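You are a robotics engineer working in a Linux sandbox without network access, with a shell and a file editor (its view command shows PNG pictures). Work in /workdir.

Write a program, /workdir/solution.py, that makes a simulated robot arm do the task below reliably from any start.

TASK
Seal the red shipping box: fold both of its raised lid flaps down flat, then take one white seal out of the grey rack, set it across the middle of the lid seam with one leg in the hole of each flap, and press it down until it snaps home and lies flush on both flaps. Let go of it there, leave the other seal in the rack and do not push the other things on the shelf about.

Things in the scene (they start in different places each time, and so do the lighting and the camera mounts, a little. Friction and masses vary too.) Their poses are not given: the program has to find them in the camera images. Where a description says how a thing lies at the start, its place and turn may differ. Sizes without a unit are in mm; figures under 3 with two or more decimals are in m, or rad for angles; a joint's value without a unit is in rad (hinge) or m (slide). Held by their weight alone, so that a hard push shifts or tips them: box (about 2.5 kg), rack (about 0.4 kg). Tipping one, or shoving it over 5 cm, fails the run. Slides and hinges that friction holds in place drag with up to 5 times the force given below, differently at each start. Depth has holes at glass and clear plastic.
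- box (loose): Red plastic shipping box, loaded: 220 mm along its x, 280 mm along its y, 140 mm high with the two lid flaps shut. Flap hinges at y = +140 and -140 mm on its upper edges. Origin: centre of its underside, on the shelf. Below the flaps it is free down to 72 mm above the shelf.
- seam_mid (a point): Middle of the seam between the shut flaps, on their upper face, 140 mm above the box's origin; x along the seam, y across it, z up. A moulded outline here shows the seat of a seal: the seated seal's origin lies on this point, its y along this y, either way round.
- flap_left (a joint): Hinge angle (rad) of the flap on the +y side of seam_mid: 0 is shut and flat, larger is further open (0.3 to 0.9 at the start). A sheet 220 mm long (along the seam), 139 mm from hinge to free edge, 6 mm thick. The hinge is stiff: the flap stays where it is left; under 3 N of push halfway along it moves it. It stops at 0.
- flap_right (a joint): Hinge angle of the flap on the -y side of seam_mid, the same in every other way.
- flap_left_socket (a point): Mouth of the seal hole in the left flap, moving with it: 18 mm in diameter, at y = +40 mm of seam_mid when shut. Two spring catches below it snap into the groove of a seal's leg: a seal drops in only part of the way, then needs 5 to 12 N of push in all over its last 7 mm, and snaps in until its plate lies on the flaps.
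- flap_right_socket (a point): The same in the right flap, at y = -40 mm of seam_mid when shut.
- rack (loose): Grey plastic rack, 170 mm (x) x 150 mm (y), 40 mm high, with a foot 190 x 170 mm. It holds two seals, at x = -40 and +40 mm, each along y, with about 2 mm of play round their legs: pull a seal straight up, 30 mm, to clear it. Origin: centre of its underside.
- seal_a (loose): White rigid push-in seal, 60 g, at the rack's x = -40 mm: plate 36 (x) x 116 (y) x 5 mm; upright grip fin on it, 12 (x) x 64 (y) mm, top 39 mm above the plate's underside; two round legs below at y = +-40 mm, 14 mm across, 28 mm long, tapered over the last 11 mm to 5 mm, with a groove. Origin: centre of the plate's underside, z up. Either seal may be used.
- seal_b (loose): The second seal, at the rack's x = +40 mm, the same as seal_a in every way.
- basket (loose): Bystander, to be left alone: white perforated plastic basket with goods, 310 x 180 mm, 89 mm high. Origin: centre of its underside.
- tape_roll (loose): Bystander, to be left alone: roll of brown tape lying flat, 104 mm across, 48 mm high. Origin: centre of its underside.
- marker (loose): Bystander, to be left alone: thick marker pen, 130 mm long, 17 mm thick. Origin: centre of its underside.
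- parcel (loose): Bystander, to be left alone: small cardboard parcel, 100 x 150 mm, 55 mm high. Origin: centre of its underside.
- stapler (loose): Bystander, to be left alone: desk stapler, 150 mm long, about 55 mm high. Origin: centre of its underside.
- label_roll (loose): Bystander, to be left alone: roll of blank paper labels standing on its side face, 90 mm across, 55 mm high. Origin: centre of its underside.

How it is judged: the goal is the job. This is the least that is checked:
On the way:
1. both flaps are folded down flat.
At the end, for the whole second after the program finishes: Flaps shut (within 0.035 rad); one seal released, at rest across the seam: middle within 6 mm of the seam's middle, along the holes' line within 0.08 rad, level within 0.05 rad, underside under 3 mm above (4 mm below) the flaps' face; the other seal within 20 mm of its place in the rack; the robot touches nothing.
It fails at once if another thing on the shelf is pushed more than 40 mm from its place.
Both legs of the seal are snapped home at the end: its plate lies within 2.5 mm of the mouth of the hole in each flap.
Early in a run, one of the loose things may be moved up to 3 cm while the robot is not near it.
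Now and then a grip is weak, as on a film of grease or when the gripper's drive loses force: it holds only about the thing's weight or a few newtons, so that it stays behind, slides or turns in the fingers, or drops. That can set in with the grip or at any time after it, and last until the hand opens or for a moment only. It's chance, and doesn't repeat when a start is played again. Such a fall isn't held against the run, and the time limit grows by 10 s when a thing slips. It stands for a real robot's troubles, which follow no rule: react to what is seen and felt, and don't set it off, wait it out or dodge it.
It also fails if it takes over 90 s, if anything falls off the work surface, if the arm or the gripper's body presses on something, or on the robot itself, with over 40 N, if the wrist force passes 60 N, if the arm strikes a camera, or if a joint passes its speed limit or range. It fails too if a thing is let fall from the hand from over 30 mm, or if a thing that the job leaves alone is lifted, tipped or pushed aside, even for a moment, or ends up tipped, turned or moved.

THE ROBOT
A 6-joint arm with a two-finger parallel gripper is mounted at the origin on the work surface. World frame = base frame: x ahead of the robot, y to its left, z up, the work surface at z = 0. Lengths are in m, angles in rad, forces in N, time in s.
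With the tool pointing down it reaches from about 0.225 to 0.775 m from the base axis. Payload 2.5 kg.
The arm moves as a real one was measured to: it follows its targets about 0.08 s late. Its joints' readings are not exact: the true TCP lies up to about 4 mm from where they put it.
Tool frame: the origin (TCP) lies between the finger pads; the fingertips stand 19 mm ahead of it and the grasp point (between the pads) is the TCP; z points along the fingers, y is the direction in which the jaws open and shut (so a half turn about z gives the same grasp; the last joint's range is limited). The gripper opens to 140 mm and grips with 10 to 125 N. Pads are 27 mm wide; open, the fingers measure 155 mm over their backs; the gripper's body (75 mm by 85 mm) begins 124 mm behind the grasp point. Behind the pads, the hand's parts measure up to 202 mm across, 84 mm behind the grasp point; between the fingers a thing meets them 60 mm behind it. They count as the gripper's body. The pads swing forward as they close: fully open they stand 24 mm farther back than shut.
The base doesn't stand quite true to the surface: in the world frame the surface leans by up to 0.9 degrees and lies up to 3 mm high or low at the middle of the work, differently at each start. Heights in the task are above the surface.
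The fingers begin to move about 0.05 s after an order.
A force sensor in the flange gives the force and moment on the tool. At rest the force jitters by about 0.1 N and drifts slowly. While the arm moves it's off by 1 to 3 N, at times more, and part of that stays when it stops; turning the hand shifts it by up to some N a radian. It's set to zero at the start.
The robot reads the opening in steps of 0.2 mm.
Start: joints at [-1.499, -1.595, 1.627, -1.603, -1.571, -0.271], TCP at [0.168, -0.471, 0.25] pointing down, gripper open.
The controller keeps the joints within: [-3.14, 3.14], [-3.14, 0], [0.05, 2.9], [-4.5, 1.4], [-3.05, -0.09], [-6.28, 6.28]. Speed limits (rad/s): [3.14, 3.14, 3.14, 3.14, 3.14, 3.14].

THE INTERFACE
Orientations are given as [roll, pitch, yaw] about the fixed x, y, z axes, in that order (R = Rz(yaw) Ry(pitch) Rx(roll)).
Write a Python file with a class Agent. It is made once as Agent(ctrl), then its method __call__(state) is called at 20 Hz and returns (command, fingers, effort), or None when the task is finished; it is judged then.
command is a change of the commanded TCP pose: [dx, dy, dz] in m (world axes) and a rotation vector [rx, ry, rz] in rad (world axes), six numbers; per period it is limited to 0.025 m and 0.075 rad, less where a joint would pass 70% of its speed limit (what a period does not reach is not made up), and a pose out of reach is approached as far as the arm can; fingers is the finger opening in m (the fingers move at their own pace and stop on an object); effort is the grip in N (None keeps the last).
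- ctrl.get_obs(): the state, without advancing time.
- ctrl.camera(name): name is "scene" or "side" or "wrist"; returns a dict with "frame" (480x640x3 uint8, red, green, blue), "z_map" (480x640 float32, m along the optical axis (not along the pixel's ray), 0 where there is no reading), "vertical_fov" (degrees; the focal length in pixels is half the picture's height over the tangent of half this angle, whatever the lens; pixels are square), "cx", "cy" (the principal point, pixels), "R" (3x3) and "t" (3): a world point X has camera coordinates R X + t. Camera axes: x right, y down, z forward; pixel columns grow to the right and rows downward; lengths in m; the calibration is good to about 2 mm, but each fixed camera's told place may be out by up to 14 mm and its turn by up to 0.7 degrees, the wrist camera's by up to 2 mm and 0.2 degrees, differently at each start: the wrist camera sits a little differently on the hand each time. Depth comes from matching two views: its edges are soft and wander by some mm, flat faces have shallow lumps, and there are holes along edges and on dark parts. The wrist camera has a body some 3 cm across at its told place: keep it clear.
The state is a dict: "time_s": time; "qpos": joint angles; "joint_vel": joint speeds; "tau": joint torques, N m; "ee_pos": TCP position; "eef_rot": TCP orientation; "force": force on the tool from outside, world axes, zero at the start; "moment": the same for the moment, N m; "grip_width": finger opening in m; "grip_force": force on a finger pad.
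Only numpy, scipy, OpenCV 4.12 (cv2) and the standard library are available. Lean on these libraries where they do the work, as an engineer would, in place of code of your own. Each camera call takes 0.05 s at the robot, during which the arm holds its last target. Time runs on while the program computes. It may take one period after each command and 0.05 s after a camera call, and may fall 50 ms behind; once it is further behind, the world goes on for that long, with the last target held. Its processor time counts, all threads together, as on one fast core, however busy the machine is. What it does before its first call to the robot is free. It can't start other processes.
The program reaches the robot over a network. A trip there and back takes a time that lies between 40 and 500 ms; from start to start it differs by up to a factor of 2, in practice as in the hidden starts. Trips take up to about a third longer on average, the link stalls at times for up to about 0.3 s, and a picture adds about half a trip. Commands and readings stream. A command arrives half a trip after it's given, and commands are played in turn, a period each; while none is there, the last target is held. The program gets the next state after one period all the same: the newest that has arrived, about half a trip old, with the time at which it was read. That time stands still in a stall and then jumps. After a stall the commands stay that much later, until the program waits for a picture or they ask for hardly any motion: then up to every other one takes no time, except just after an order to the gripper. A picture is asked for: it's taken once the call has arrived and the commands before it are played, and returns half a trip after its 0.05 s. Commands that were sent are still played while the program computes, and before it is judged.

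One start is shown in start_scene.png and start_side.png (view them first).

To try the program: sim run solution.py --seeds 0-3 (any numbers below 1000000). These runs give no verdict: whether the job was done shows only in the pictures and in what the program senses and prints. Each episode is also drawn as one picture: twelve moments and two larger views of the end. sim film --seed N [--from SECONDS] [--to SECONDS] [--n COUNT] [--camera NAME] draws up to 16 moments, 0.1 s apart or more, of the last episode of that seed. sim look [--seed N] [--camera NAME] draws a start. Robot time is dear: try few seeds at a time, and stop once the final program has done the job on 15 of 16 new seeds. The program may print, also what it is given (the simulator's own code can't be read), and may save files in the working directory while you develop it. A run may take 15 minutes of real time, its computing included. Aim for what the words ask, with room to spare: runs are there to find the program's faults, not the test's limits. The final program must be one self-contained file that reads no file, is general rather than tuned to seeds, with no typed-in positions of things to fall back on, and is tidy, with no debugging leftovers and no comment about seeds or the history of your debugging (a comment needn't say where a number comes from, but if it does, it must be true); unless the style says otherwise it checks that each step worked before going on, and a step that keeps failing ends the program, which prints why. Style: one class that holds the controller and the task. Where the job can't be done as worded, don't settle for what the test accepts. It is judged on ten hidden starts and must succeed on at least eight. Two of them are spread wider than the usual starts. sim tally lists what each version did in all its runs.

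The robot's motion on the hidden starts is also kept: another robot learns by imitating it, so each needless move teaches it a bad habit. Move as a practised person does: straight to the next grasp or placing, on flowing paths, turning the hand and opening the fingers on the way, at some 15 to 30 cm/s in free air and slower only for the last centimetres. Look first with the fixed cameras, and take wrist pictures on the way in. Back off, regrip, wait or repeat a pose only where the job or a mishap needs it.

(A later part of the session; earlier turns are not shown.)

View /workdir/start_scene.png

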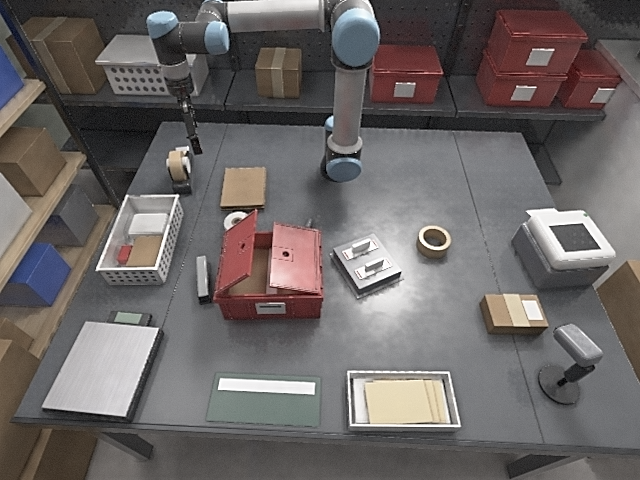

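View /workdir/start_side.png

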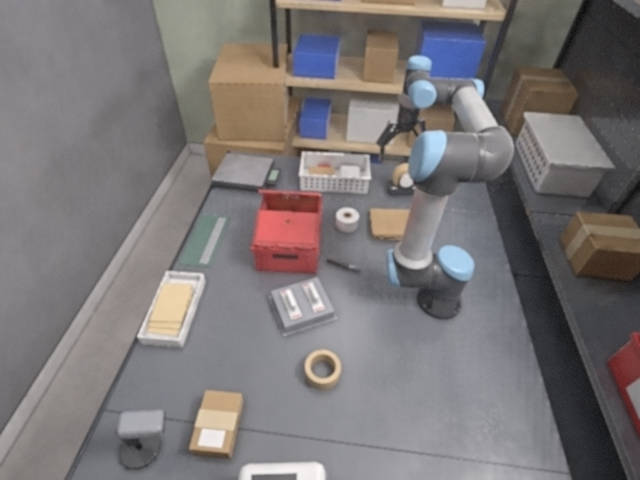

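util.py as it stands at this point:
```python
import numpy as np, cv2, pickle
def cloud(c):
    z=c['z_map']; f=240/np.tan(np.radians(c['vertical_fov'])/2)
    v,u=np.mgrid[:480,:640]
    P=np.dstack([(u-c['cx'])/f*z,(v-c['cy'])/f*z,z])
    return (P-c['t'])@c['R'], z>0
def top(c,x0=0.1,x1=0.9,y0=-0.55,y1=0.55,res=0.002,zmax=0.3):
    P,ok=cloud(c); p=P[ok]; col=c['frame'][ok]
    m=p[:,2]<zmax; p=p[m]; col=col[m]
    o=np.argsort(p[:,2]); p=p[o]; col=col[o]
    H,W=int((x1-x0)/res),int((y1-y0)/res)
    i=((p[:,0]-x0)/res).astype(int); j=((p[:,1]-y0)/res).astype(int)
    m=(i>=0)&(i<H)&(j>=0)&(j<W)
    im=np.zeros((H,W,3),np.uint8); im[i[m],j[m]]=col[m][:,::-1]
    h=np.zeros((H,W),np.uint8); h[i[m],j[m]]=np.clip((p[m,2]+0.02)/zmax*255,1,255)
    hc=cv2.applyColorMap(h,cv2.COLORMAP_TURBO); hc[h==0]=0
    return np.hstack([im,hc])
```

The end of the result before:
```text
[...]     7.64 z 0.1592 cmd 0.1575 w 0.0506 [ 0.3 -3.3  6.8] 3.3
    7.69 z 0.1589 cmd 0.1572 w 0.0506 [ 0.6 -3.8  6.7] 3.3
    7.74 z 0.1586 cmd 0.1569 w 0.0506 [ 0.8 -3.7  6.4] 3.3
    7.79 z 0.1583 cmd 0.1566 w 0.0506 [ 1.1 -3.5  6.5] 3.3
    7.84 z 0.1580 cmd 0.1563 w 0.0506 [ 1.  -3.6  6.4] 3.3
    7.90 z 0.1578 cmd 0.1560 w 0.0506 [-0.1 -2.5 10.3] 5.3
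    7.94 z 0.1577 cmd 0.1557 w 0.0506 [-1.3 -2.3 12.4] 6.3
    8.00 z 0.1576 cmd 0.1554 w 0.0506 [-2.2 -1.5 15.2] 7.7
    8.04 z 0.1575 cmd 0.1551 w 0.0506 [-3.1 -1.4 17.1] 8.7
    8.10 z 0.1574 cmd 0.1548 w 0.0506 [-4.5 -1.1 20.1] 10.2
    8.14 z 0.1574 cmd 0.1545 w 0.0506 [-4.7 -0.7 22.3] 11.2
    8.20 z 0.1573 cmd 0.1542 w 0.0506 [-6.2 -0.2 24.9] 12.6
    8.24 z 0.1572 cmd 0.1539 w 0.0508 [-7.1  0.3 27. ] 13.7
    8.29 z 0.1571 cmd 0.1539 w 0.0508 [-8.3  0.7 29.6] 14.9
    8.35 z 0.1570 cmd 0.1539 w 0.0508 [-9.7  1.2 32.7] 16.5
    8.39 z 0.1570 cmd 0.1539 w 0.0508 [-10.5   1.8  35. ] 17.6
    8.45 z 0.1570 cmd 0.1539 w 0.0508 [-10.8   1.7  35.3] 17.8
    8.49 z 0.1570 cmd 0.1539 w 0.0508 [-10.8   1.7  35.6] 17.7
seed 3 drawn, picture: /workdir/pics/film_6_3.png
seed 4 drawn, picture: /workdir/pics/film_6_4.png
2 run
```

```bash
cd /workdir; python -c "
from util import *
rows=[]
for t in ('8650','5443'):
    r=[];r2=[]
    for n in ('box','shut','rack','rack80'):
        v=pickle.load(open(f'data/w_{t}_{n}.pkl','rb')); r.append(v['frame'][...,::-1])
        P,ok=cloud(v); h=cv2.applyColorMap(np.clip(P[...,2]/0.3*255,0,255).astype(np.uint8),cv2.COLORMAP_TURBO); h[~ok]=0; r2.append(h)
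    rows+=[np.hstack(r),np.hstack(r2)]
cv2.imwrite('m.png',cv2.resize(np.vstack(rows[:3]),None,fx=0.78,fy=0.78,interpolation=cv2.INTER_AREA))
"
```

View /workdir/m.png

View /workdir/pics/film_6_4.png

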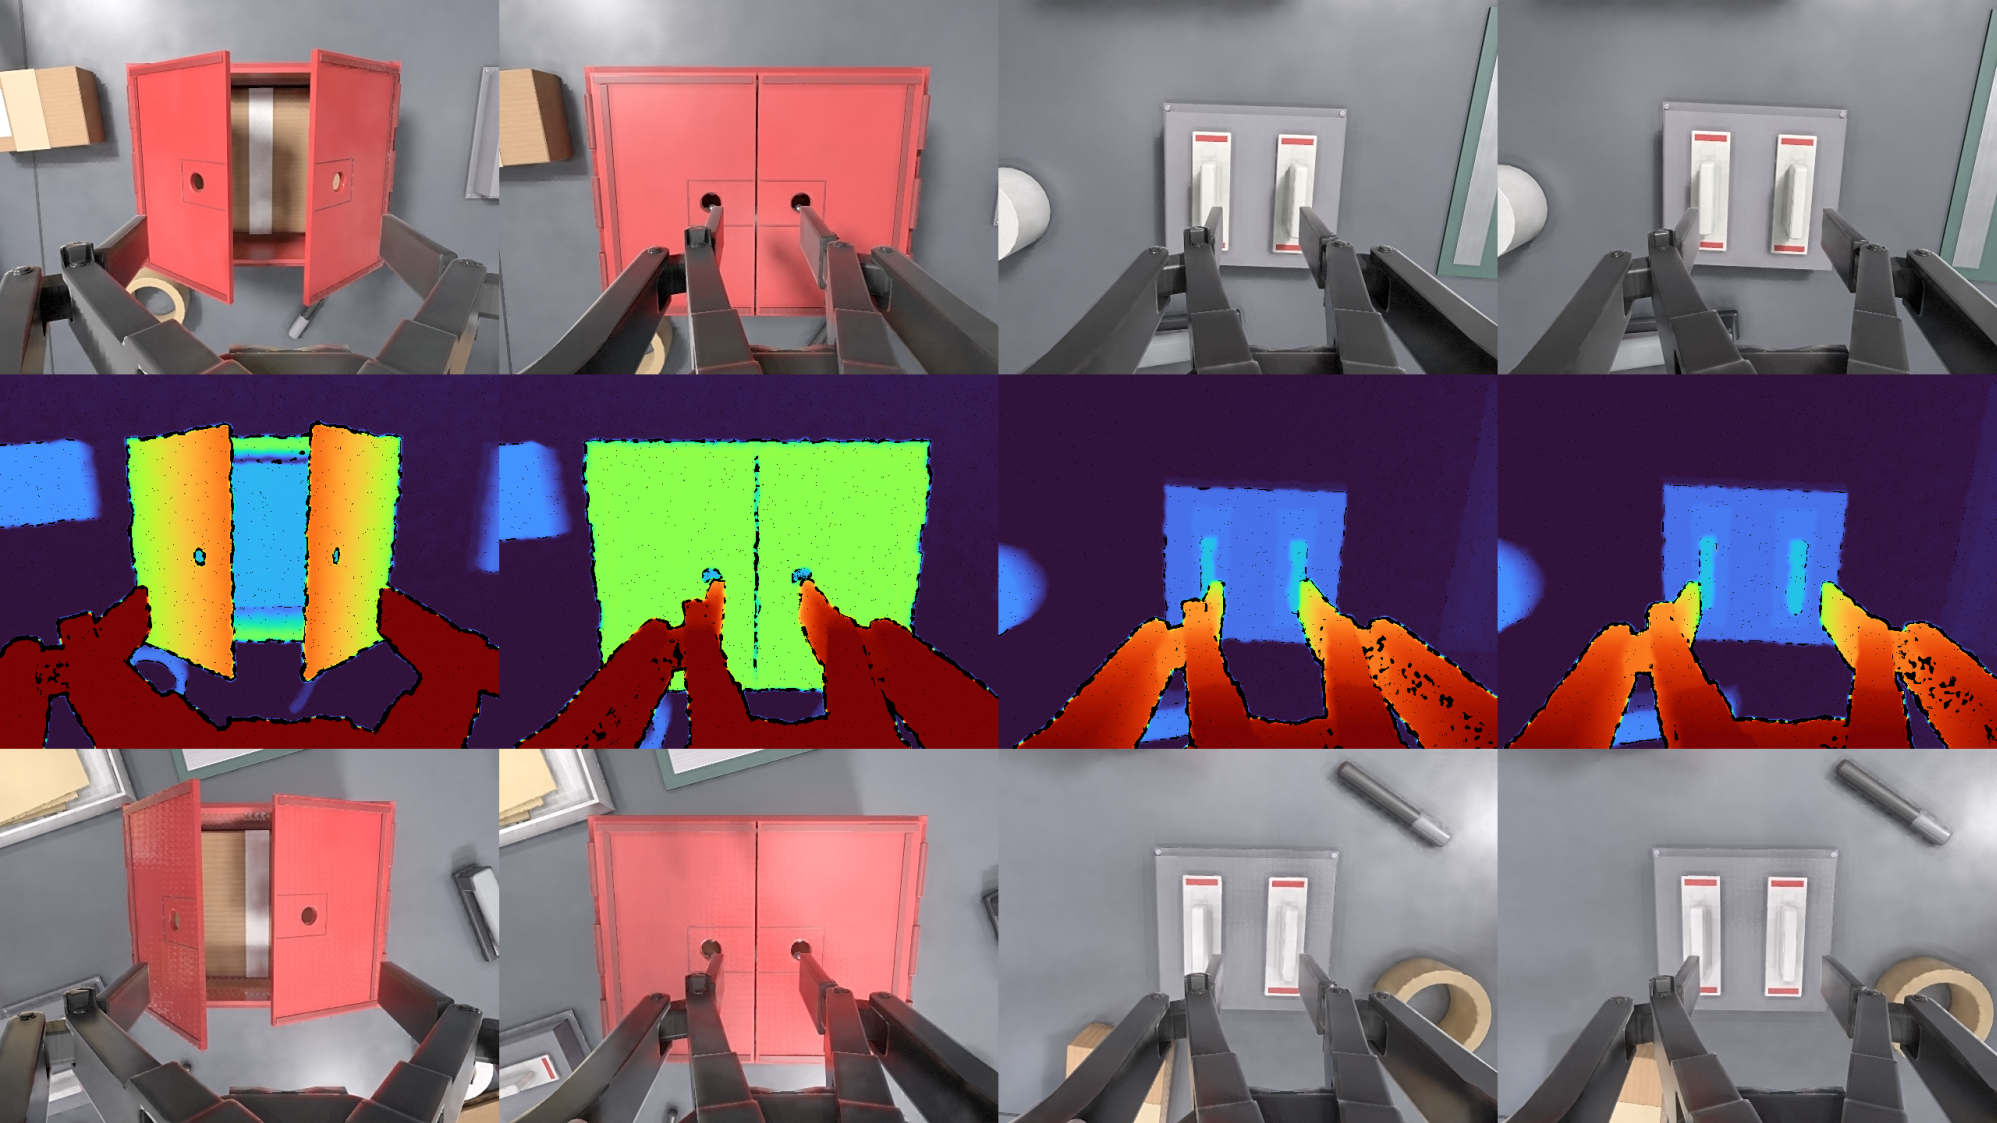

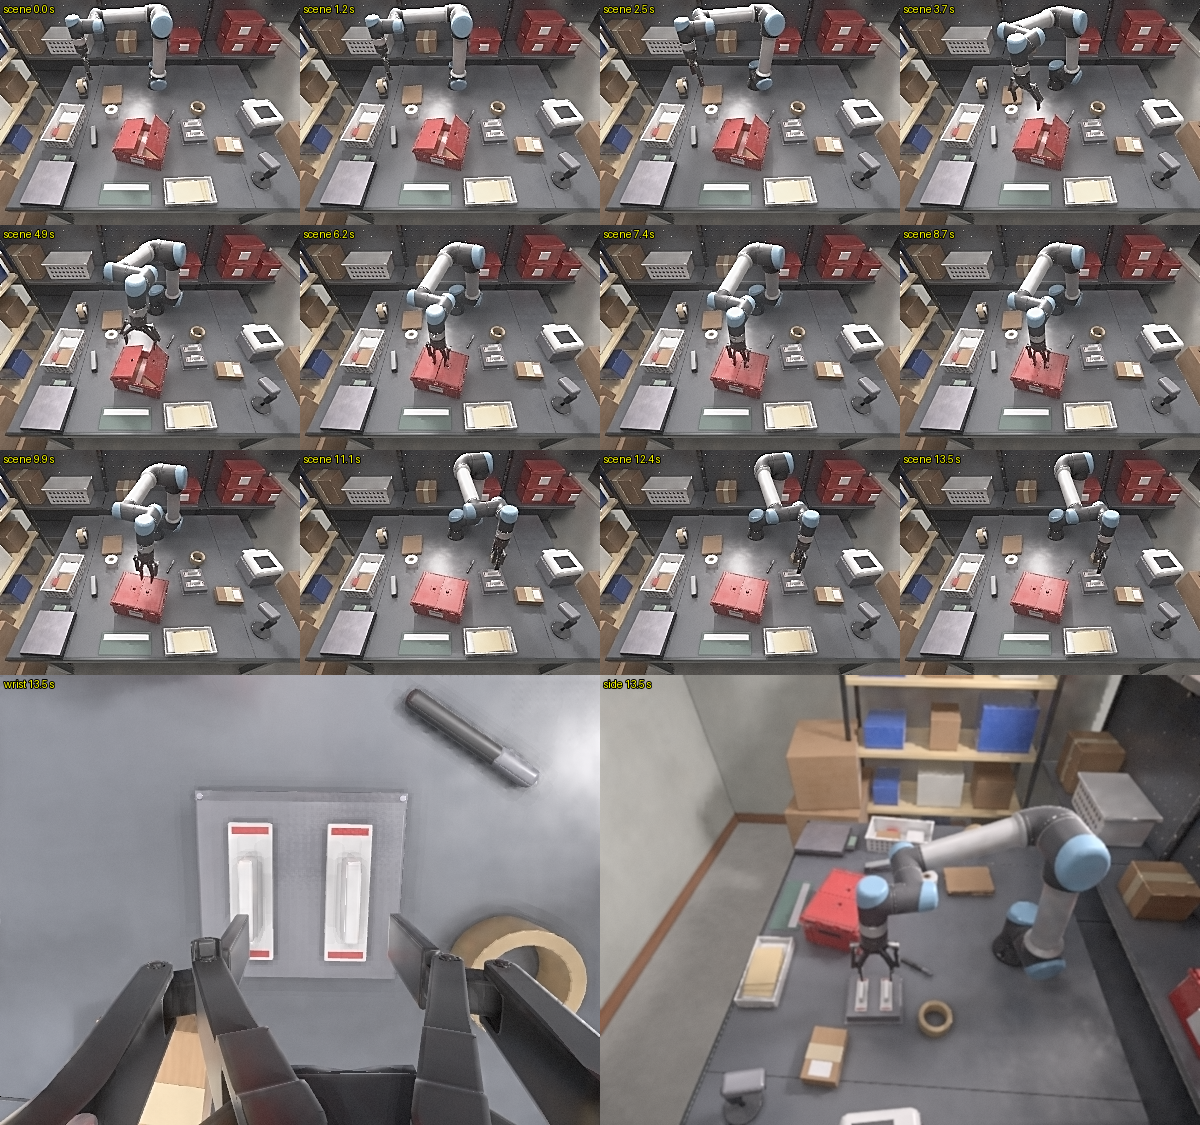

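```bash
cd /workdir; cat >> util.py <<'E'
def rect(v,centre,z,half=0.1,res=0.0005):
    f=240/np.tan(np.radians(v['vertical_fov'])/2)
    o=np.arange(-half,half,res); X,Y=np.meshgrid(o+centre[0],o+centre[1],indexing='ij')
    P=np.dstack([X,Y,np.full_like(X,z)])@v['R'].T+v['t']
    u=(P[...,0]/P[...,2]*f+v['cx']).astype('f4'); w=(P[...,1]/P[...,2]*f+v['cy']).astype('f4')
    H,ok=cloud(v); H=np.where(ok,H[...,2],np.nan).astype('f4')
    return cv2.remap(v['frame'],u,w,cv2.INTER_LINEAR), cv2.remap(H,u,w,cv2.INTER_NEAREST)
def hc(H,z,span):
    h=cv2.applyColorMap(np.clip(np.nan_to_num((H-z)/span*127+128),0,255).astype(np.uint8),cv2.COLORMAP_TURBO); h[np.isnan(H)]=0; return h
E
python -c "
from util import *
from base import Agent
rows=[]
for t in ('8650','5443'):
    v=pickle.load(open(f'data/w_{t}_shut.pkl','rb')); a,H=rect(v,v['pos'],0.141,0.07,0.0003)
    print(np.median(a[:100].reshape(-1,3),0))
    v=pickle.load(open(f'data/w_{t}_rack80.pkl','rb')); b,G=rect(v,v['pos'],0.046,0.0933,0.0004)
    n=466; rows.append(np.hstack([x[:n,:n] for x in (a[...,::-1],hc(H,0.141,0.005),b[...,::-1],hc(G,0.044,0.006))]))
    P,ok=cloud(v)
    k,l,st,c=cv2.connectedComponentsWithStats(Agent.is_red(v['frame'].astype('f4')).astype('u1'))
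    for i in range(1,k):
        if st[i,4]>30:
            p=P[(l==i)&ok]; print(st[i],p.mean(0).round(4),np.round(cv2.minAreaRect(p[:,:2].astype('f4'))[1],4),v['frame'][l==i].mean(0))
cv2.imwrite('m.png',np.vstack(rows))
"
```

View /workdir/m.png

```text
[184.  95.  95.]
[253 172  41  10 338] [ 0.5672 -0.1872  0.0455] [0.029  0.0059] [209.96745562 112.33727811 110.91715976]
[364 177  41  10 337] [ 0.6471 -0.1837  0.0461] [0.0291 0.0059] [209.05934718 115.03264095 113.71216617]
[259 310  30   8 213] [ 0.5753 -0.2903  0.0469] [0.0154 0.0255] [192.67605634 104.95774648 103.63380282]
[355 314  38   9 277] [ 0.6513 -0.2875  0.0461] [0.0288 0.0068] [177.59205776  96.90613718  95.44404332]
[243. 126. 127.]
[240 167  41   9 328] [0.5376 0.1893 0.0442] [0.0292 0.0057] [206.61585366 120.74390244 121.98780488]
[351 169  41   8 327] [0.4578 0.1833 0.045 ] [0.0289 0.0051] [198.8440367  105.87767584 107.05810398]
[260 306  21   7 145] [0.5223 0.292  0.0461] [0.0122 0.0207] [192.57241379 113.7862069  115.04827586]
[347 307  39   7 269] [0.45   0.2871 0.0442] [0.0293 0.006 ] [197.41635688 118.08178439 119.32342007]
[252 448  12  12  77] [0.5041 0.2269 0.2992] [0.0022 0.0017] [76.11688312 54.55844156 53.64935065]
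```

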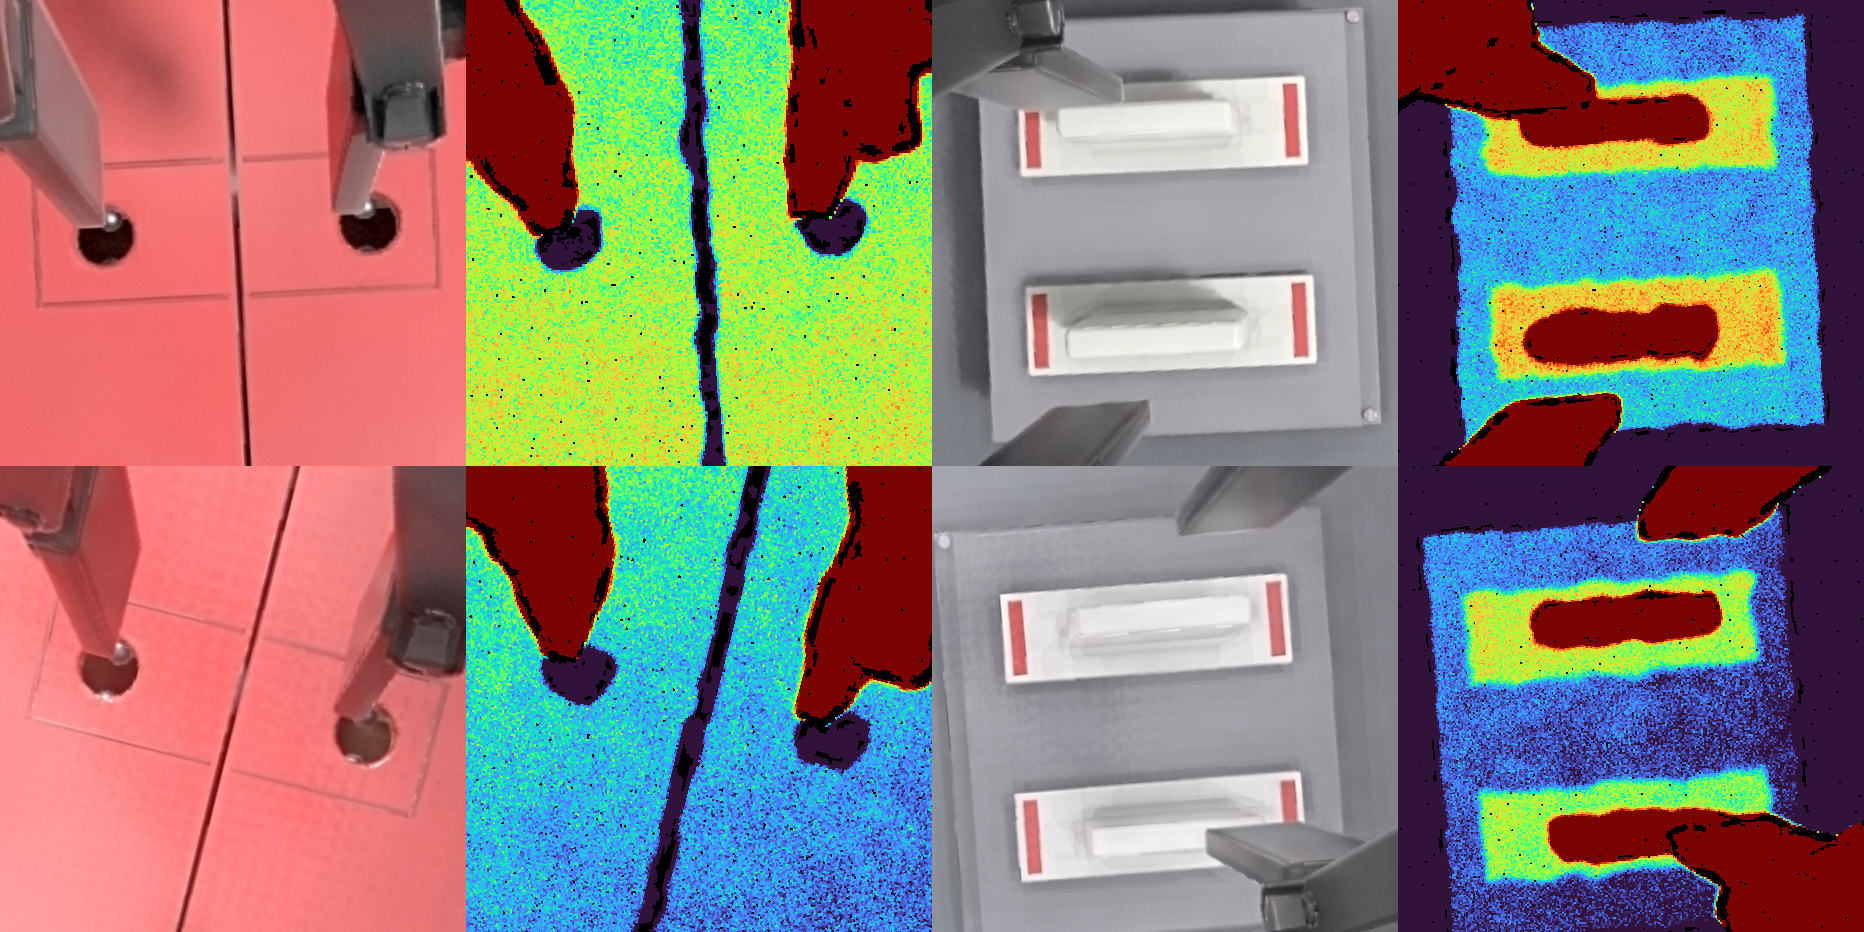

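```bash
cd /workdir; cat > solution.py <<'E'
"""Fold the red box's flaps shut, fetch a seal from the rack and snap it across the seam.

The scene camera gives rough places; wrist pictures on the way in give exact ones.  Both flaps are
folded in one stroke, a finger on each.  The seal is lined up from one picture that shows both it
and the holes, so that the camera's mounting error cancels.  Lengths in m, angles in rad, forces in N.
"""
from itertools import combinations

import cv2
import numpy as np
from numpy.lib.stride_tricks import sliding_window_view
from scipy.interpolate import BSpline
from scipy.optimize import least_squares
from scipy.spatial.transform import Rotation

UP = np.array([0.0, 0.0, 1.0])
PERIOD = 0.05
TRAVEL_SPEED, ACCELERATION, TURN_RATE = 0.28, 0.8, 1.2
ATTEMPTS = 3

FULL_OPENING, FIN_OPENING, GRIP = 0.140, 0.050, 50.0
FINGERTIP = 0.019           # ahead of the TCP with the fingers shut
FINGER_LINK = 0.100         # radius of the arc that the pads swing on
TIP_GAP = 0.003             # left between the fingertips and the plate of a gripped seal

BOX_HALF_X, BOX_HALF_Y, BOX_HEIGHT = 0.110, 0.140, 0.140
FLAP_LENGTH, HOLE_Y, HOLE_RADIUS = 0.139, 0.040, 0.009
PUSH_RADIUS = 0.115         # from a flap's hinge to the finger that folds it
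STEEP_FLAP = 0.95           # beyond this the open fingers do not safely straddle a flap's edge
RACK_HALF_X, RACK_HALF_Y, RACK_HEIGHT, RACK_SLOT_X = 0.085, 0.075, 0.040, 0.040
PLATE_TOP, FIN_TOP, LEG_LENGTH = 0.005, 0.039, 0.028
MARK_Y = 0.052              # the red stripes across the ends of a seal's plate

MAP_ORIGIN, MAP_CELL, MAP_SHAPE = np.array([-0.1, -0.8]), 0.005, (200, 320)
RACK_YAWS = np.radians(np.arange(-90, 90, 5))


class Agent:
    """The task is a generator that yields one command per period; a step that cannot succeed raises RuntimeError."""

    def __init__(self, ctrl):
        cv2.setNumThreads(1)
        self.ctrl = ctrl
        self.rows, self.cols = np.mgrid[:480, :640].astype(np.float32)
        self.rack_templates = np.array([self.rack_template(yaw) for yaw in RACK_YAWS])
        self.state = ctrl.get_obs()
        self.pos = np.array(self.state["ee_pos"], float)            # commanded TCP pose
        self.rot = Rotation.from_euler("xyz", self.state["eef_rot"])
        self.opening = FULL_OPENING
        self.tip = FINGERTIP        # as the wrist camera measures it, set by touching the lid
        self.seam = self.box_yaw = self.rack = self.rack_yaw = None
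        self.task = self.run()

    def __call__(self, state):
        self.state = state
        try:
            return next(self.task, None)
        except RuntimeError as reason:
            print(f"Giving up: {reason}.")
            return None

    # ---------------------------------------------------------------- the task

    def run(self):
        self.locate_box_and_rack()
        yield from self.fold_flaps()
        seal = yield from self.approach_rack()
        yield from self.pick(seal)
        yield from self.carry()
        yield from self.insert()
        yield from self.release()

    def locate_box_and_rack(self):
        box = rack = None
        for camera in ("scene", "side"):
            survey = self.survey(self.look(camera))
            box, rack = box or self.find_box(*survey), rack or self.find_rack(*survey)
            if box and rack:
                (self.seam, self.box_yaw, _), (self.rack, self.rack_yaw) = box, rack
                return
        raise RuntimeError(f"the fixed cameras do not show the {'rack' if box else 'box'}")

    def fold_flaps(self):
        """Fold both flaps in one stroke, the fingers closing as they sink so that each follows its flap's arc."""
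        for _ in range(ATTEMPTS):
            self.opening = FULL_OPENING
            over = self.seam + 0.165 * UP
            via = (self.pos + over) / 2
            via[2] = over[2] + 0.02
            yield from self.glide([via, over], self.hand_along(self.box_yaw))
            angles = self.measure_box()
            hand = self.hand_along(self.box_yaw)

            for pos, rot in self.plan([self.seam + 0.13 * UP, self.seam + 0.0215 * UP], hand, speed=0.15, end_speed=0.01):
                self.opening = self.arc_opening(pos[2] - self.seam[2])
                yield from self.send(pos, rot)
            drag = self.state["force"][2]
            touch = yield from self.press(drag + 8, drag + 24, self.seam[2] + 0.008)
            if touch is not None and self.lid_is_shut(touch):
                return
            yield from self.glide([self.seam + 0.165 * UP])
        raise RuntimeError("the flaps do not fold flat")

    def approach_rack(self):
        """Go to the seal on the side away from the box, the hand turned so that its camera leads the way back."""
        to_box = self.seam - self.rack
        across = self.heading(self.rack_yaw)
        slot = self.rack - np.copysign(RACK_SLOT_X, to_box @ across) * across
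        along = self.heading(self.rack_yaw + np.pi / 2)
        hand = self.down(self.rack_yaw + np.copysign(np.pi / 2, to_box @ along))
        self.opening = FIN_OPENING
        yield from self.glide([self.pos + 0.09 * UP, slot + 0.14 * UP], hand)
        seals = self.upright_seals(self.look("wrist"))
        return min(seals, key=lambda seal: np.linalg.norm(seal[0] - slot))

    def pick(self, seal):
        origin, frame = seal
        along = frame.apply([0, 1, 0])
        grasp = origin + (PLATE_TOP + TIP_GAP + self.tip) * UP
        yield from self.glide([grasp + 0.05 * UP, grasp], self.hand_along(np.arctan2(along[1], along[0])), speed=0.2)
        yield from self.set_fingers(0.0)

    def carry(self):
        """Lift the seal clear and stop short of the seam, where the camera sees the holes beside the plate."""
        hand = self.hand_along(self.box_yaw + np.pi / 2)
        ahead, aside = hand.apply([1, 0, 0]), hand.apply([0, 1, 0])
        lookout = self.seam - 0.06 * ahead + np.copysign(0.055, (self.pos - self.seam) @ aside) * aside + 0.10 * UP
        top = np.r_[self.pos[:2], lookout[2] + 0.02]
        yield from self.glide([self.pos + 0.06 * UP, top, lookout], hand)

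    def insert(self):
        view = self.look("wrist")
        offset, pitch = self.seal_in_hand(view)
        self.find_holes(view)
        hand = self.hand_along(self.box_yaw + np.pi / 2) * Rotation.from_rotvec([0, -pitch, 0])
        seat = self.seam - hand.apply(offset)
        entry = seat + (LEG_LENGTH + 0.002) * UP
        yield from self.glide([entry + 0.04 * UP, entry], hand, speed=0.2, end_speed=0.02)
        touch = yield from self.press(22, 40, seat[2] - 0.02)
        print("seat", seat, touch)

    def release(self):
        yield from self.set_fingers(FIN_OPENING)
        yield from self.glide([self.pos + 0.07 * UP])
        view = self.look("wrist")
        self.measure_lid(view)
        print(self.seam, [(o - self.seam, f.as_euler("xyz")) for o, f in self.upright_seals(view)], self.box_yaw)

    # ---------------------------------------------------------------- motion

    def send(self, pos, rot):
        command = np.concatenate([pos - self.pos, (rot * self.rot.inv()).as_rotvec()])
        self.pos, self.rot = pos, rot
        yield command, self.opening, GRIP

    def plan(self, points, rot=None, speed=TRAVEL_SPEED, end_speed=0.0):
        """Poses, a period apart, along the smooth curve that has `points` as its control polygon."""
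        points = np.array([self.pos, *points])
        degree = min(2, len(points) - 1)
        knots = np.r_[[0] * degree, np.linspace(0, 1, len(points) - degree + 1), [1] * degree]
        curve = BSpline(knots, points, degree)(np.linspace(0, 1, 200))
        s = np.r_[0, np.cumsum(np.linalg.norm(np.diff(curve, axis=0), axis=1) + 1e-8)]
        spin = ((self.rot if rot is None else rot) * self.rot.inv()).as_rotvec()
        share = s / s[-1]
        v = np.minimum(speed, np.sqrt(np.minimum(2 * ACCELERATION * s, end_speed ** 2 + 2 * ACCELERATION * (s[-1] - s))))
        t = np.r_[0, np.cumsum(np.maximum(2 * np.diff(s) / (v[1:] + v[:-1]), np.diff(share) * np.linalg.norm(spin) / TURN_RATE))]
        times = np.linspace(0, t[-1], int(np.ceil(t[-1] / PERIOD)) + 1)[1:]
        return [(np.array([np.interp(when, t, axis) for axis in curve.T]),
                 Rotation.from_rotvec(np.interp(when, t, share) * spin) * self.rot) for when in times]

    def glide(self, points, rot=None, **pace):
        for pos, turned in self.plan(points, rot, **pace):
            yield from self.send(pos, turned)

    def press(self, force, limit, floor):
        """Sink until the upward force reaches `force`, ease off and return the height of contact; None at `floor`.

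        The arm gives like a spring, so keeping the command only a little below the measured height
        holds the force under `limit` however late the readings are.
        """
        stiffness = 3800 / (self.pos[:2] @ self.pos[:2])
        while self.state["force"][2] < force:
            if self.pos[2] <= floor:
                return None
            step = np.clip(self.pos[2] - self.state["ee_pos"][2] + limit / stiffness, 0, 0.001)
            yield from self.send(self.pos - step * UP, self.rot)
        touch = self.state["ee_pos"][2]
        for rise in np.diff(np.linspace(self.pos[2], touch, 3)):
            yield from self.send(self.pos + rise * UP, self.rot)
        return touch

    def set_fingers(self, opening):
        """Order the fingers and wait until they are there, or have stopped on something."""
        self.opening = opening
        began = self.state["time_s"]
        while self.state["time_s"] < began + 1.2:
            yield from self.send(self.pos, self.rot)
            if self.state["grip_width"] > opening - 0.025 if opening else self.state["grip_force"] > 0.6 * GRIP:
                return

    @staticmethod
    def swing(opening):
        """How much farther back the fingertips stand at this opening than when shut."""
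        return FINGER_LINK * (1 - np.sqrt(1 - max(opening / 2 / FINGER_LINK - 0.05, 0) ** 2))

    def arc_opening(self, height):
        """The opening that puts each fingertip on its flap's arc with the TCP this high above the seam."""
        opening = self.opening
        for _ in range(3):
            tip = height - FINGERTIP + self.swing(opening)
            opening = min(FULL_OPENING, 2 * (BOX_HALF_Y - np.sqrt(max(PUSH_RADIUS ** 2 - tip ** 2, 0))))
        return opening

    @staticmethod
    def heading(yaw):
        return np.array([np.cos(yaw), np.sin(yaw), 0.0])

    @staticmethod
    def down(yaw):
        return Rotation.from_euler("xyz", [np.pi, 0.0, yaw])

    @staticmethod
    def nearest_turn(yaw, reference):
        """`yaw` or its opposite, whichever is nearer to `reference`."""
        return reference + (yaw - reference + np.pi / 2) % np.pi - np.pi / 2

    def hand_along(self, yaw):
        """Pointing down with the tool's x along this line, whichever way round is the smaller turn."""
        ahead = self.rot.apply([1, 0, 0])
        return self.down(self.nearest_turn(yaw, np.arctan2(ahead[1], ahead[0])))

    # ---------------------------------------------------------------- pictures and point clouds

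    def look(self, camera):
        view = dict(self.ctrl.camera(camera))
        view["f"] = 240 / np.tan(np.radians(view["vertical_fov"]) / 2)
        view["eye"] = -view["R"].T @ view["t"]
        return view

    @staticmethod
    def rays(view, cols, rows):
        """World directions of these pixels, scaled to unit depth."""
        return np.stack([(cols - view["cx"]) / view["f"], (rows - view["cy"]) / view["f"], np.ones_like(cols)], -1) @ view["R"]

    def cloud(self, view, step):
        """World points and colours of every step-th pixel that has a depth."""
        depth = view["z_map"][::step, ::step]
        valid = depth > 0
        rays = self.rays(view, self.cols[::step, ::step][valid], self.rows[::step, ::step][valid])
        return view["eye"] + rays * depth[valid][:, None], view["frame"][::step, ::step][valid].astype(np.float32)

    @staticmethod
    def is_red(rgb):
        r, g, b = np.moveaxis(rgb, -1, 0)
        return (r > 1.25 * np.maximum(g, b) + 4) & (g - b < 0.25 * (r - b))

    @staticmethod
    def is_grey(rgb):
        r, g, b = np.moveaxis(rgb, -1, 0)
        return np.minimum(np.minimum(r, g), b) > 0.8 * np.maximum(np.maximum(r, g), b) - 4

    @staticmethod
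    def fit_plane(points, height, bands):
        """(a, b, c) of z = a x + b y + c through the points near `height`, within ever narrower bands."""
        plane = np.array([0.0, 0.0, height])
        basis = np.column_stack([points[:, :2], np.ones(len(points))])
        for band in bands:
            near = np.abs(points[:, 2] - basis @ plane) < band
            if near.sum() < 20:
                return None
            plane = np.linalg.lstsq(basis[near], points[near, 2], rcond=None)[0]
        return plane

    def survey(self, view):
        """A fixed camera's points over the work surface with z as height above it, their colours and map cells."""
        points, rgb = self.cloud(view, 1)
        i, j = np.floor((points[:, :2] - MAP_ORIGIN) / MAP_CELL).astype(int).T
        keep = (i >= 0) & (i < MAP_SHAPE[0]) & (j >= 0) & (j < MAP_SHAPE[1]) & (np.abs(points[:, 2] - 0.12) < 0.18)
        points = points[keep]
        surface = self.fit_plane(points[::20], 0.0, (0.04, 0.02, 0.01, 0.006))
        points[:, 2] -= points[:, :2] @ surface[:2] + surface[2]
        return points, rgb[keep], (i * MAP_SHAPE[1] + j)[keep]

    # ---------------------------------------------------------------- the box

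    @staticmethod
    def box_distance(params, points):
        """Distance of each point from the walls and flaps of a box with this seam middle, yaw and flap angles."""
        dx, dy, h = (points - params[:3]).T
        yaw, left, right = params[3:]
        u, v = dx * np.cos(yaw) + dy * np.sin(yaw), dy * np.cos(yaw) - dx * np.sin(yaw)
        past_end, from_hinge = np.abs(u) - BOX_HALF_X, BOX_HALF_Y - np.abs(v)
        wall = np.hypot(np.maximum(past_end, -from_hinge), np.maximum(h, 0))
        angle = np.where(v > 0, left, right)
        along, above = from_hinge * np.cos(angle) + h * np.sin(angle), h * np.cos(angle) - from_hinge * np.sin(angle)
        flap = np.sqrt(above ** 2 + np.maximum(past_end, 0) ** 2 + (along - np.clip(along, 0, FLAP_LENGTH)) ** 2)
        return np.minimum(wall, flap)

    def fit_box(self, points, yaws=None):
        """Seam middle, yaw and (left, right) flap angles of the box that these red points lie on, or None."""
        if len(points) < 300:
            return None
        points = points[::len(points) // 300]
        centre, _, angle = cv2.minAreaRect(points[:, :2].astype(np.float32))
        fits = []
        for yaw in yaws or np.radians([angle, angle - 90]):
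            across, h = (points[:, :2] - centre) @ self.heading(yaw + np.pi / 2)[:2], points[:, 2] - BOX_HEIGHT
            slope = np.arctan2(h, BOX_HALF_Y - np.abs(across))
            angles = [np.median(np.r_[0, slope[(side * across > 0) & (h > 0.015)]]) for side in (1, -1)]
            fits.append(least_squares(self.box_distance, [*centre, BOX_HEIGHT, yaw, *angles], args=(points,), loss="soft_l1",
                                      f_scale=0.003, x_scale=[1, 1, 1, 10, 10, 10], max_nfev=15, ftol=1e-3))
        best = min(fits, key=lambda fit: fit.cost + 0.1 * abs(fit.x[2] - BOX_HEIGHT))
        return (best.x[:3], best.x[3], best.x[4:]) if np.median(best.fun) < 0.008 else None

    def find_box(self, points, rgb, cells):
        red = self.is_red(rgb) & (points[:, 2] > 0.03)
        mask = np.zeros(MAP_SHAPE, np.uint8)
        mask.flat[cells[red]] = 1
        labels = cv2.connectedComponents(cv2.dilate(mask, np.ones((3, 3), np.uint8)))[1].flat[cells[red]]
        return self.fit_box(points[red][labels == np.bincount(labels, minlength=1).argmax()])

    def measure_box(self):
        """Refine the box's pose from a wrist picture and return its flap angles."""
        points, rgb = self.cloud(self.look("wrist"), 4)
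        near = (np.abs(points[:, 2] - self.seam[2] - 0.05) < 0.085) & (np.linalg.norm((points - self.seam)[:, :2], axis=1) < 0.24)
        box = self.fit_box(points[near & self.is_red(rgb)], [self.box_yaw])
        if box is None:
            raise RuntimeError("the wrist camera does not show the box")
        self.seam, self.box_yaw, angles = box
        return angles

    def measure_lid(self, view):
        """Refine the seam's height and return the sum of the flap angles, which the surface's lean does not enter."""
        points, _ = self.cloud(view, 4)
        local = Rotation.from_rotvec(-self.box_yaw * UP).apply(points - self.seam)
        left, right = (self.fit_plane(local[(np.abs(local[:, 0]) < 0.09) & (np.abs(side * local[:, 1] - 0.07) < 0.05)],
                                      0.0, (0.012, 0.003, 0.0015)) for side in (1, -1))
        if left is None or right is None:
            return np.inf
        self.seam = self.seam + (left[2] + right[2]) / 2 * UP
        return right[1] - left[1]

    def lid_is_shut(self, touch):
        angle = self.measure_lid(self.look("wrist"))
        self.tip = touch - self.seam[2] + self.swing(self.opening)
        print("lid", angle, self.tip)
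        return angle < 0.03

    def find_holes(self, view):
        """Refine the seam's middle and yaw from the pair of dark discs in a top view of the lid."""
        print("lid", self.measure_lid(view))
        cell = 0.0005
        offsets = np.arange(-190, 191) * cell
        grid = self.seam + np.stack(np.broadcast_arrays(offsets[:, None], offsets, 0.0), -1)
        seen = grid @ view["R"].T + view["t"]
        cols, rows = (np.float32(seen[..., axis] / seen[..., 2] * view["f"] + view[centre]) for axis, centre in ((0, "cx"), (1, "cy")))
        shade = np.log(cv2.remap(np.float32(view["frame"][..., 0]), cols, rows, cv2.INTER_LINEAR) + 10)
        depth = cv2.remap(view["z_map"], cols, rows, cv2.INTER_NEAREST)
        on_lid = np.float32(np.abs(depth - seen[..., 2]) < 0.004)
        radius = np.hypot(*np.mgrid[-30:31, -30:31]) * cell

        def ring_mean(image, inner, outer):
            ring = np.float32((radius >= inner) & (radius < outer))
            return cv2.filter2D(image, -1, ring / ring.sum())

        level = np.median(shade[on_lid > 0])
        shade = np.clip(shade, level - 0.6, level + 0.2)
        contrast = ring_mean(shade, HOLE_RADIUS, HOLE_RADIUS + 0.0025) - ring_mean(shade, HOLE_RADIUS - 0.0025, HOLE_RADIUS)
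        hollow = (ring_mean(on_lid, 0.012, 0.015) > 0.6) & (ring_mean(on_lid, 0, 0.005) < 0.5)
        peaks = np.argwhere((contrast == cv2.dilate(contrast, np.ones((21, 21)))) & hollow & (contrast > 0.05))
        holes = [grid[tuple(peak)] for peak in peaks]
        print("holes", np.round(holes, 4), [contrast[tuple(p)] for p in peaks])
        for a, b in combinations(holes, 2):
            yaw = self.nearest_turn(np.arctan2(*(a - b)[1::-1]) + np.pi / 2, self.box_yaw)
            if abs(np.linalg.norm(a - b) - 2 * HOLE_Y) < 0.003 and abs(yaw - self.box_yaw) < 0.35:
                print("hole shift", (a + b) / 2 - self.seam, yaw - self.box_yaw, np.linalg.norm(a - b))
                self.seam, self.box_yaw = (a + b) / 2, yaw
                return True
        return False

    # ---------------------------------------------------------------- the rack and the seals

    @staticmethod
    def rack_template(yaw):
        """Weights for the three layers of find_rack: a deck with two fins on it and bare surface around."""
        dx, dy = np.mgrid[-28:29, -28:29] * MAP_CELL
        u, v = np.abs(dx * np.cos(yaw) + dy * np.sin(yaw)), np.abs(dy * np.cos(yaw) - dx * np.sin(yaw))
        outside = np.maximum(u - RACK_HALF_X, v - RACK_HALF_Y)
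        fins = (np.abs(u - RACK_SLOT_X) < 0.009) & (v < 0.032)
        fins, deck, ring = (mask / mask.sum() for mask in (fins, (outside < 0) & ~fins, (outside > 0.005) & (outside < 0.025)))
        return np.float32([deck - ring, 0.7 * fins - deck, 0.3 * ring - deck])

    def find_rack(self, points, rgb, cells):
        """Middle of the rack's top and its yaw, or None."""
        h, grey = points[:, 2], self.is_grey(rgb)
        count = np.maximum(np.bincount(cells, minlength=np.prod(MAP_SHAPE)), 1)
        flags = grey & (np.abs(h - RACK_HEIGHT) < 0.012), grey & (h > 0.055) & (h < 0.09), h < 0.018
        layers = np.float32([np.bincount(cells, flag, len(count)) / count for flag in flags]).reshape(3, *MAP_SHAPE)
        likely = 2 * np.argwhere(cv2.blur(layers[0], (25, 25))[::2, ::2] > 0.25)
        if not len(likely):
            return None
        margin = (self.rack_templates.shape[-1] // 2,) * 2
        windows = sliding_window_view(np.pad(layers, ((0, 0), margin, margin)), self.rack_templates.shape[1:])[0]
        score = np.einsum("pk,tk->pt", windows[tuple(likely.T)].reshape(len(likely), -1), self.rack_templates.reshape(len(RACK_YAWS), -1))
        place, turn = np.unravel_index(score.argmax(), score.shape)
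        if score.max() < 0.9:
            return None
        return np.r_[MAP_ORIGIN + (likely[place] + 0.5) * MAP_CELL, RACK_HEIGHT], RACK_YAWS[turn]

    def find_marks(self, view):
        """Centre and direction of each whole red stripe in a wrist picture."""
        red = self.is_red(view["frame"].astype(np.float32)).astype(np.uint8)
        _, labels, stats, _ = cv2.connectedComponentsWithStats(red, connectivity=4)
        marks = []
        for label in np.flatnonzero((stats[:, cv2.CC_STAT_AREA] > 80) & (stats[:, cv2.CC_STAT_AREA] < 1500)):
            blob = labels == label
            depth = view["z_map"][blob]
            if np.count_nonzero(depth) < 20:
                continue
            points = view["eye"] + self.rays(view, self.cols[blob], self.rows[blob]) * np.median(depth[depth > 0])
            variance, axes = np.linalg.eigh(np.cov(points.T))
            width, length = np.sqrt(12 * variance[1:])
            if 0.027 < length < 0.033 and 0.004 < width < 0.009:
                marks.append((points.mean(axis=0), axes[:, 2]))
        return marks

    def fit_seal(self, points, mark, across, marks):
        """Origin and orientation of the roughly upright seal that lies from `mark` toward across x UP, or None."""
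        normal, along = UP, np.cross(across, UP)
        opposite = [other for other, _ in marks if np.linalg.norm(other - mark - 2 * MARK_Y * along) < 0.015]
        if opposite:
            along = opposite[0] - mark
        points = points[np.linalg.norm(points - mark, axis=1) < 0.12]
        for band in (0.008, 0.003, 0.0015):
            frame = Rotation.align_vectors([normal, along], [UP, [0, 1, 0]], weights=[np.inf, 1])[0]
            origin = mark + frame.apply([0, MARK_Y, -PLATE_TOP])
            local = frame.inv().apply(points - origin)
            x, y = np.abs(local[:, :2]).T
            plate, fin = (x < 0.014) & (y > 0.038) & (y < 0.053), (x < 0.0035) & (y < 0.027)
            local[:, 2] -= np.where(fin, FIN_TOP, PLATE_TOP)
            plane = self.fit_plane(local[plate | fin], 0.0, (band,))
            if plane is None:
                return None
            normal = frame.apply([-plane[0], -plane[1], 1.0])
        if np.count_nonzero(fin & (np.abs(local[:, 2]) < 0.003)) < 10:
            return None
        return origin + plane[2] * frame.apply(UP), frame

    def upright_seals(self, view):
        points, _ = self.cloud(view, 2)
        marks = self.find_marks(view)
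        seals = (self.fit_seal(points, mark, side * across, marks) for mark, across in marks for side in (1, -1))
        return [seal for seal in seals if seal]

    def seal_in_hand(self, view):
        """The held seal's origin in the tool frame and its turn about the line of the jaws."""
        seals = self.upright_seals(view)
        origin, frame = min(seals, key=lambda seal: np.linalg.norm(seal[0] - self.pos))
        offset, normal = self.rot.inv().apply([origin - self.pos, frame.apply(UP)])
        pitch = np.arctan2(-normal[0], -normal[2])
        print("in hand", offset, pitch, len(seals))
        return offset, pitch if abs(pitch) > 0.04 else 0.0
E
cat > devtail.py <<'E'


import pickle, time, os
np.set_printoptions(precision=4, suppress=True, linewidth=200)
_A = Agent
class Agent(_A):
    def __init__(s, ctrl):
        s.n = 0; s.tag = None; s.rows_log = []; s.pics = []
        super().__init__(ctrl)
    def look(s, cam):
        v = super().look(cam)
        if s.tag is None: s.tag = '%04d' % (abs(v['t'][0] * 1e5) % 1e4); print('tag', s.tag)
        s.pics.append(dict(v, cam=cam, state=s.state, pos=s.pos, rot=s.rot.as_matrix(), seam=s.seam, box_yaw=s.box_yaw))
        print('%.2f look %d %s' % (s.state['time_s'], len(s.pics) - 1, cam))
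        return v
    def __call__(s, st):
        t = time.process_time()
        try: out = super().__call__(st)
        except Exception:
            import traceback; print(traceback.format_exc()); out = None
        g = s.task; names = []
        while g is not None: names.append(g.gi_code.co_name); g = g.gi_yieldfrom
        s.rows_log.append((st, s.pos, s.opening, '/'.join(names[1:-1]), time.process_time() - t))
        if out is None: pickle.dump((s.pics, s.rows_log), open(f'/workdir/data/r_{s.tag}.pkl', 'wb'))
        return out
E
cat > go.sh <<'E'
cat solution.py devtail.py $2 > dev.py; sim run dev.py --seeds $1 > o.txt; cat o.txt
E
cat > log.py <<'E'
import pickle,sys,numpy as np
pics,rows=pickle.load(open(f'data/r_{sys.argv[1]}.pkl','rb'))
a,b=float(sys.argv[2]),float(sys.argv[3])
for s,p,o,n,c in rows:
    if a<=s['time_s']<=b: print('%.2f'%s['time_s'],np.round(s['ee_pos']*1e3,1),'cz %.1f o %.0f w %.1f g %.1f'%(p[2]*1e3,o*1e3,s['grip_width']*1e3,s['grip_force']),np.round(s['force'],1),n,'cpu %.2f'%c if c>.02 else '')
E
sh go.sh 1-2
```

```text
seed 1: ran (18.23 s, 0.41 s of it while the program computed)
  peaks (forces smoothed over 0.04 s; joint_speed as a share of its limit): {'wrist_N': 42.41, 'joint_speed': 0.39}
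  printed:
    tag 4496
    0.00 look 0 scene
    3.72 look 1 wrist
    5.97 look 2 wrist
    lid -0.0011075094735296027 0.019890118077968515
    8.39 look 3 wrist
    12.21 look 4 wrist
    in hand [-0.0024 -0.0012  0.0265] -0.01031181397650478 1
    lid -0.00036914516056767415
    holes [[0.5058 0.2768 0.1355]
     [0.5273 0.1993 0.1355]
     [0.6093 0.3118 0.1355]] [np.float32(0.39474106), np.float32(0.37327814), np.float32(0.09592152)]
    hole shift [-0.0027 -0.0013  0.    ] 0.0062347691161867 0.08042698552103017
    seat [0.517  0.2407 0.162 ] 0.1637965909464008
    16.67 look 5 wrist
    [0.5165 0.2381 0.1365] [(array([-0.026 ,  0.0929, -0.0249]), array([-0.5135,  0.028 ,  0.2724])), (array([0.0001, 0.0018, 0.0002]), array([ 0.0075, -0.0154, -2.8719])), (array([0.0003, 0.0012, 0.0002]), array([-0.0072,  0.0153,  0.2697]))] 0.27061407164854145
seed 2: ran (16.17 s, 0.42 s of it while the program computed)
  peaks (forces smoothed over 0.04 s; joint_speed as a share of its limit): {'wrist_N': 48.0, 'joint_speed': 0.4}
  printed:
    tag 8188
    0.00 look 0 scene
    2.77 look 1 wrist
    5.03 look 2 wrist
    lid -6.908908679594851e-05 0.01887119530486634
    7.23 look 3 wrist
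    10.75 look 4 wrist
    in hand [-0.0042  0.0015  0.027 ] -0.009454110780028101 1
    lid -0.000144617489203391
    holes [[ 0.6226 -0.2196  0.1383]
     [ 0.6421 -0.1426  0.1383]
     [ 0.7226 -0.2661  0.1383]
     [ 0.7256 -0.2786  0.1383]] [np.float32(0.48195457), np.float32(0.484365), np.float32(0.08259535), np.float32(0.073227406)]
    hole shift [-0.0003  0.0025  0.    ] 0.0024919644098755356 0.07943078748193298
    seat [ 0.6327 -0.1855  0.1653] 0.16858911048148886
    14.61 look 5 wrist
    [ 0.6323 -0.1811  0.1385] [(array([-0.0005, -0.002 , -0.    ]), array([ 0.0067,  0.007 , -0.2439])), (array([-0.0242, -0.0945, -0.0239]), array([-0.4934, -0.0192,  2.8943])), (array([-0.0006, -0.0025, -0.0001]), array([-0.0062, -0.006 ,  2.8977]))] -0.24803208875188787
seed 1 drawn, picture: /workdir/pics/film_8_1.png
seed 2 drawn, picture: /workdir/pics/film_8_2.png
2 run
```

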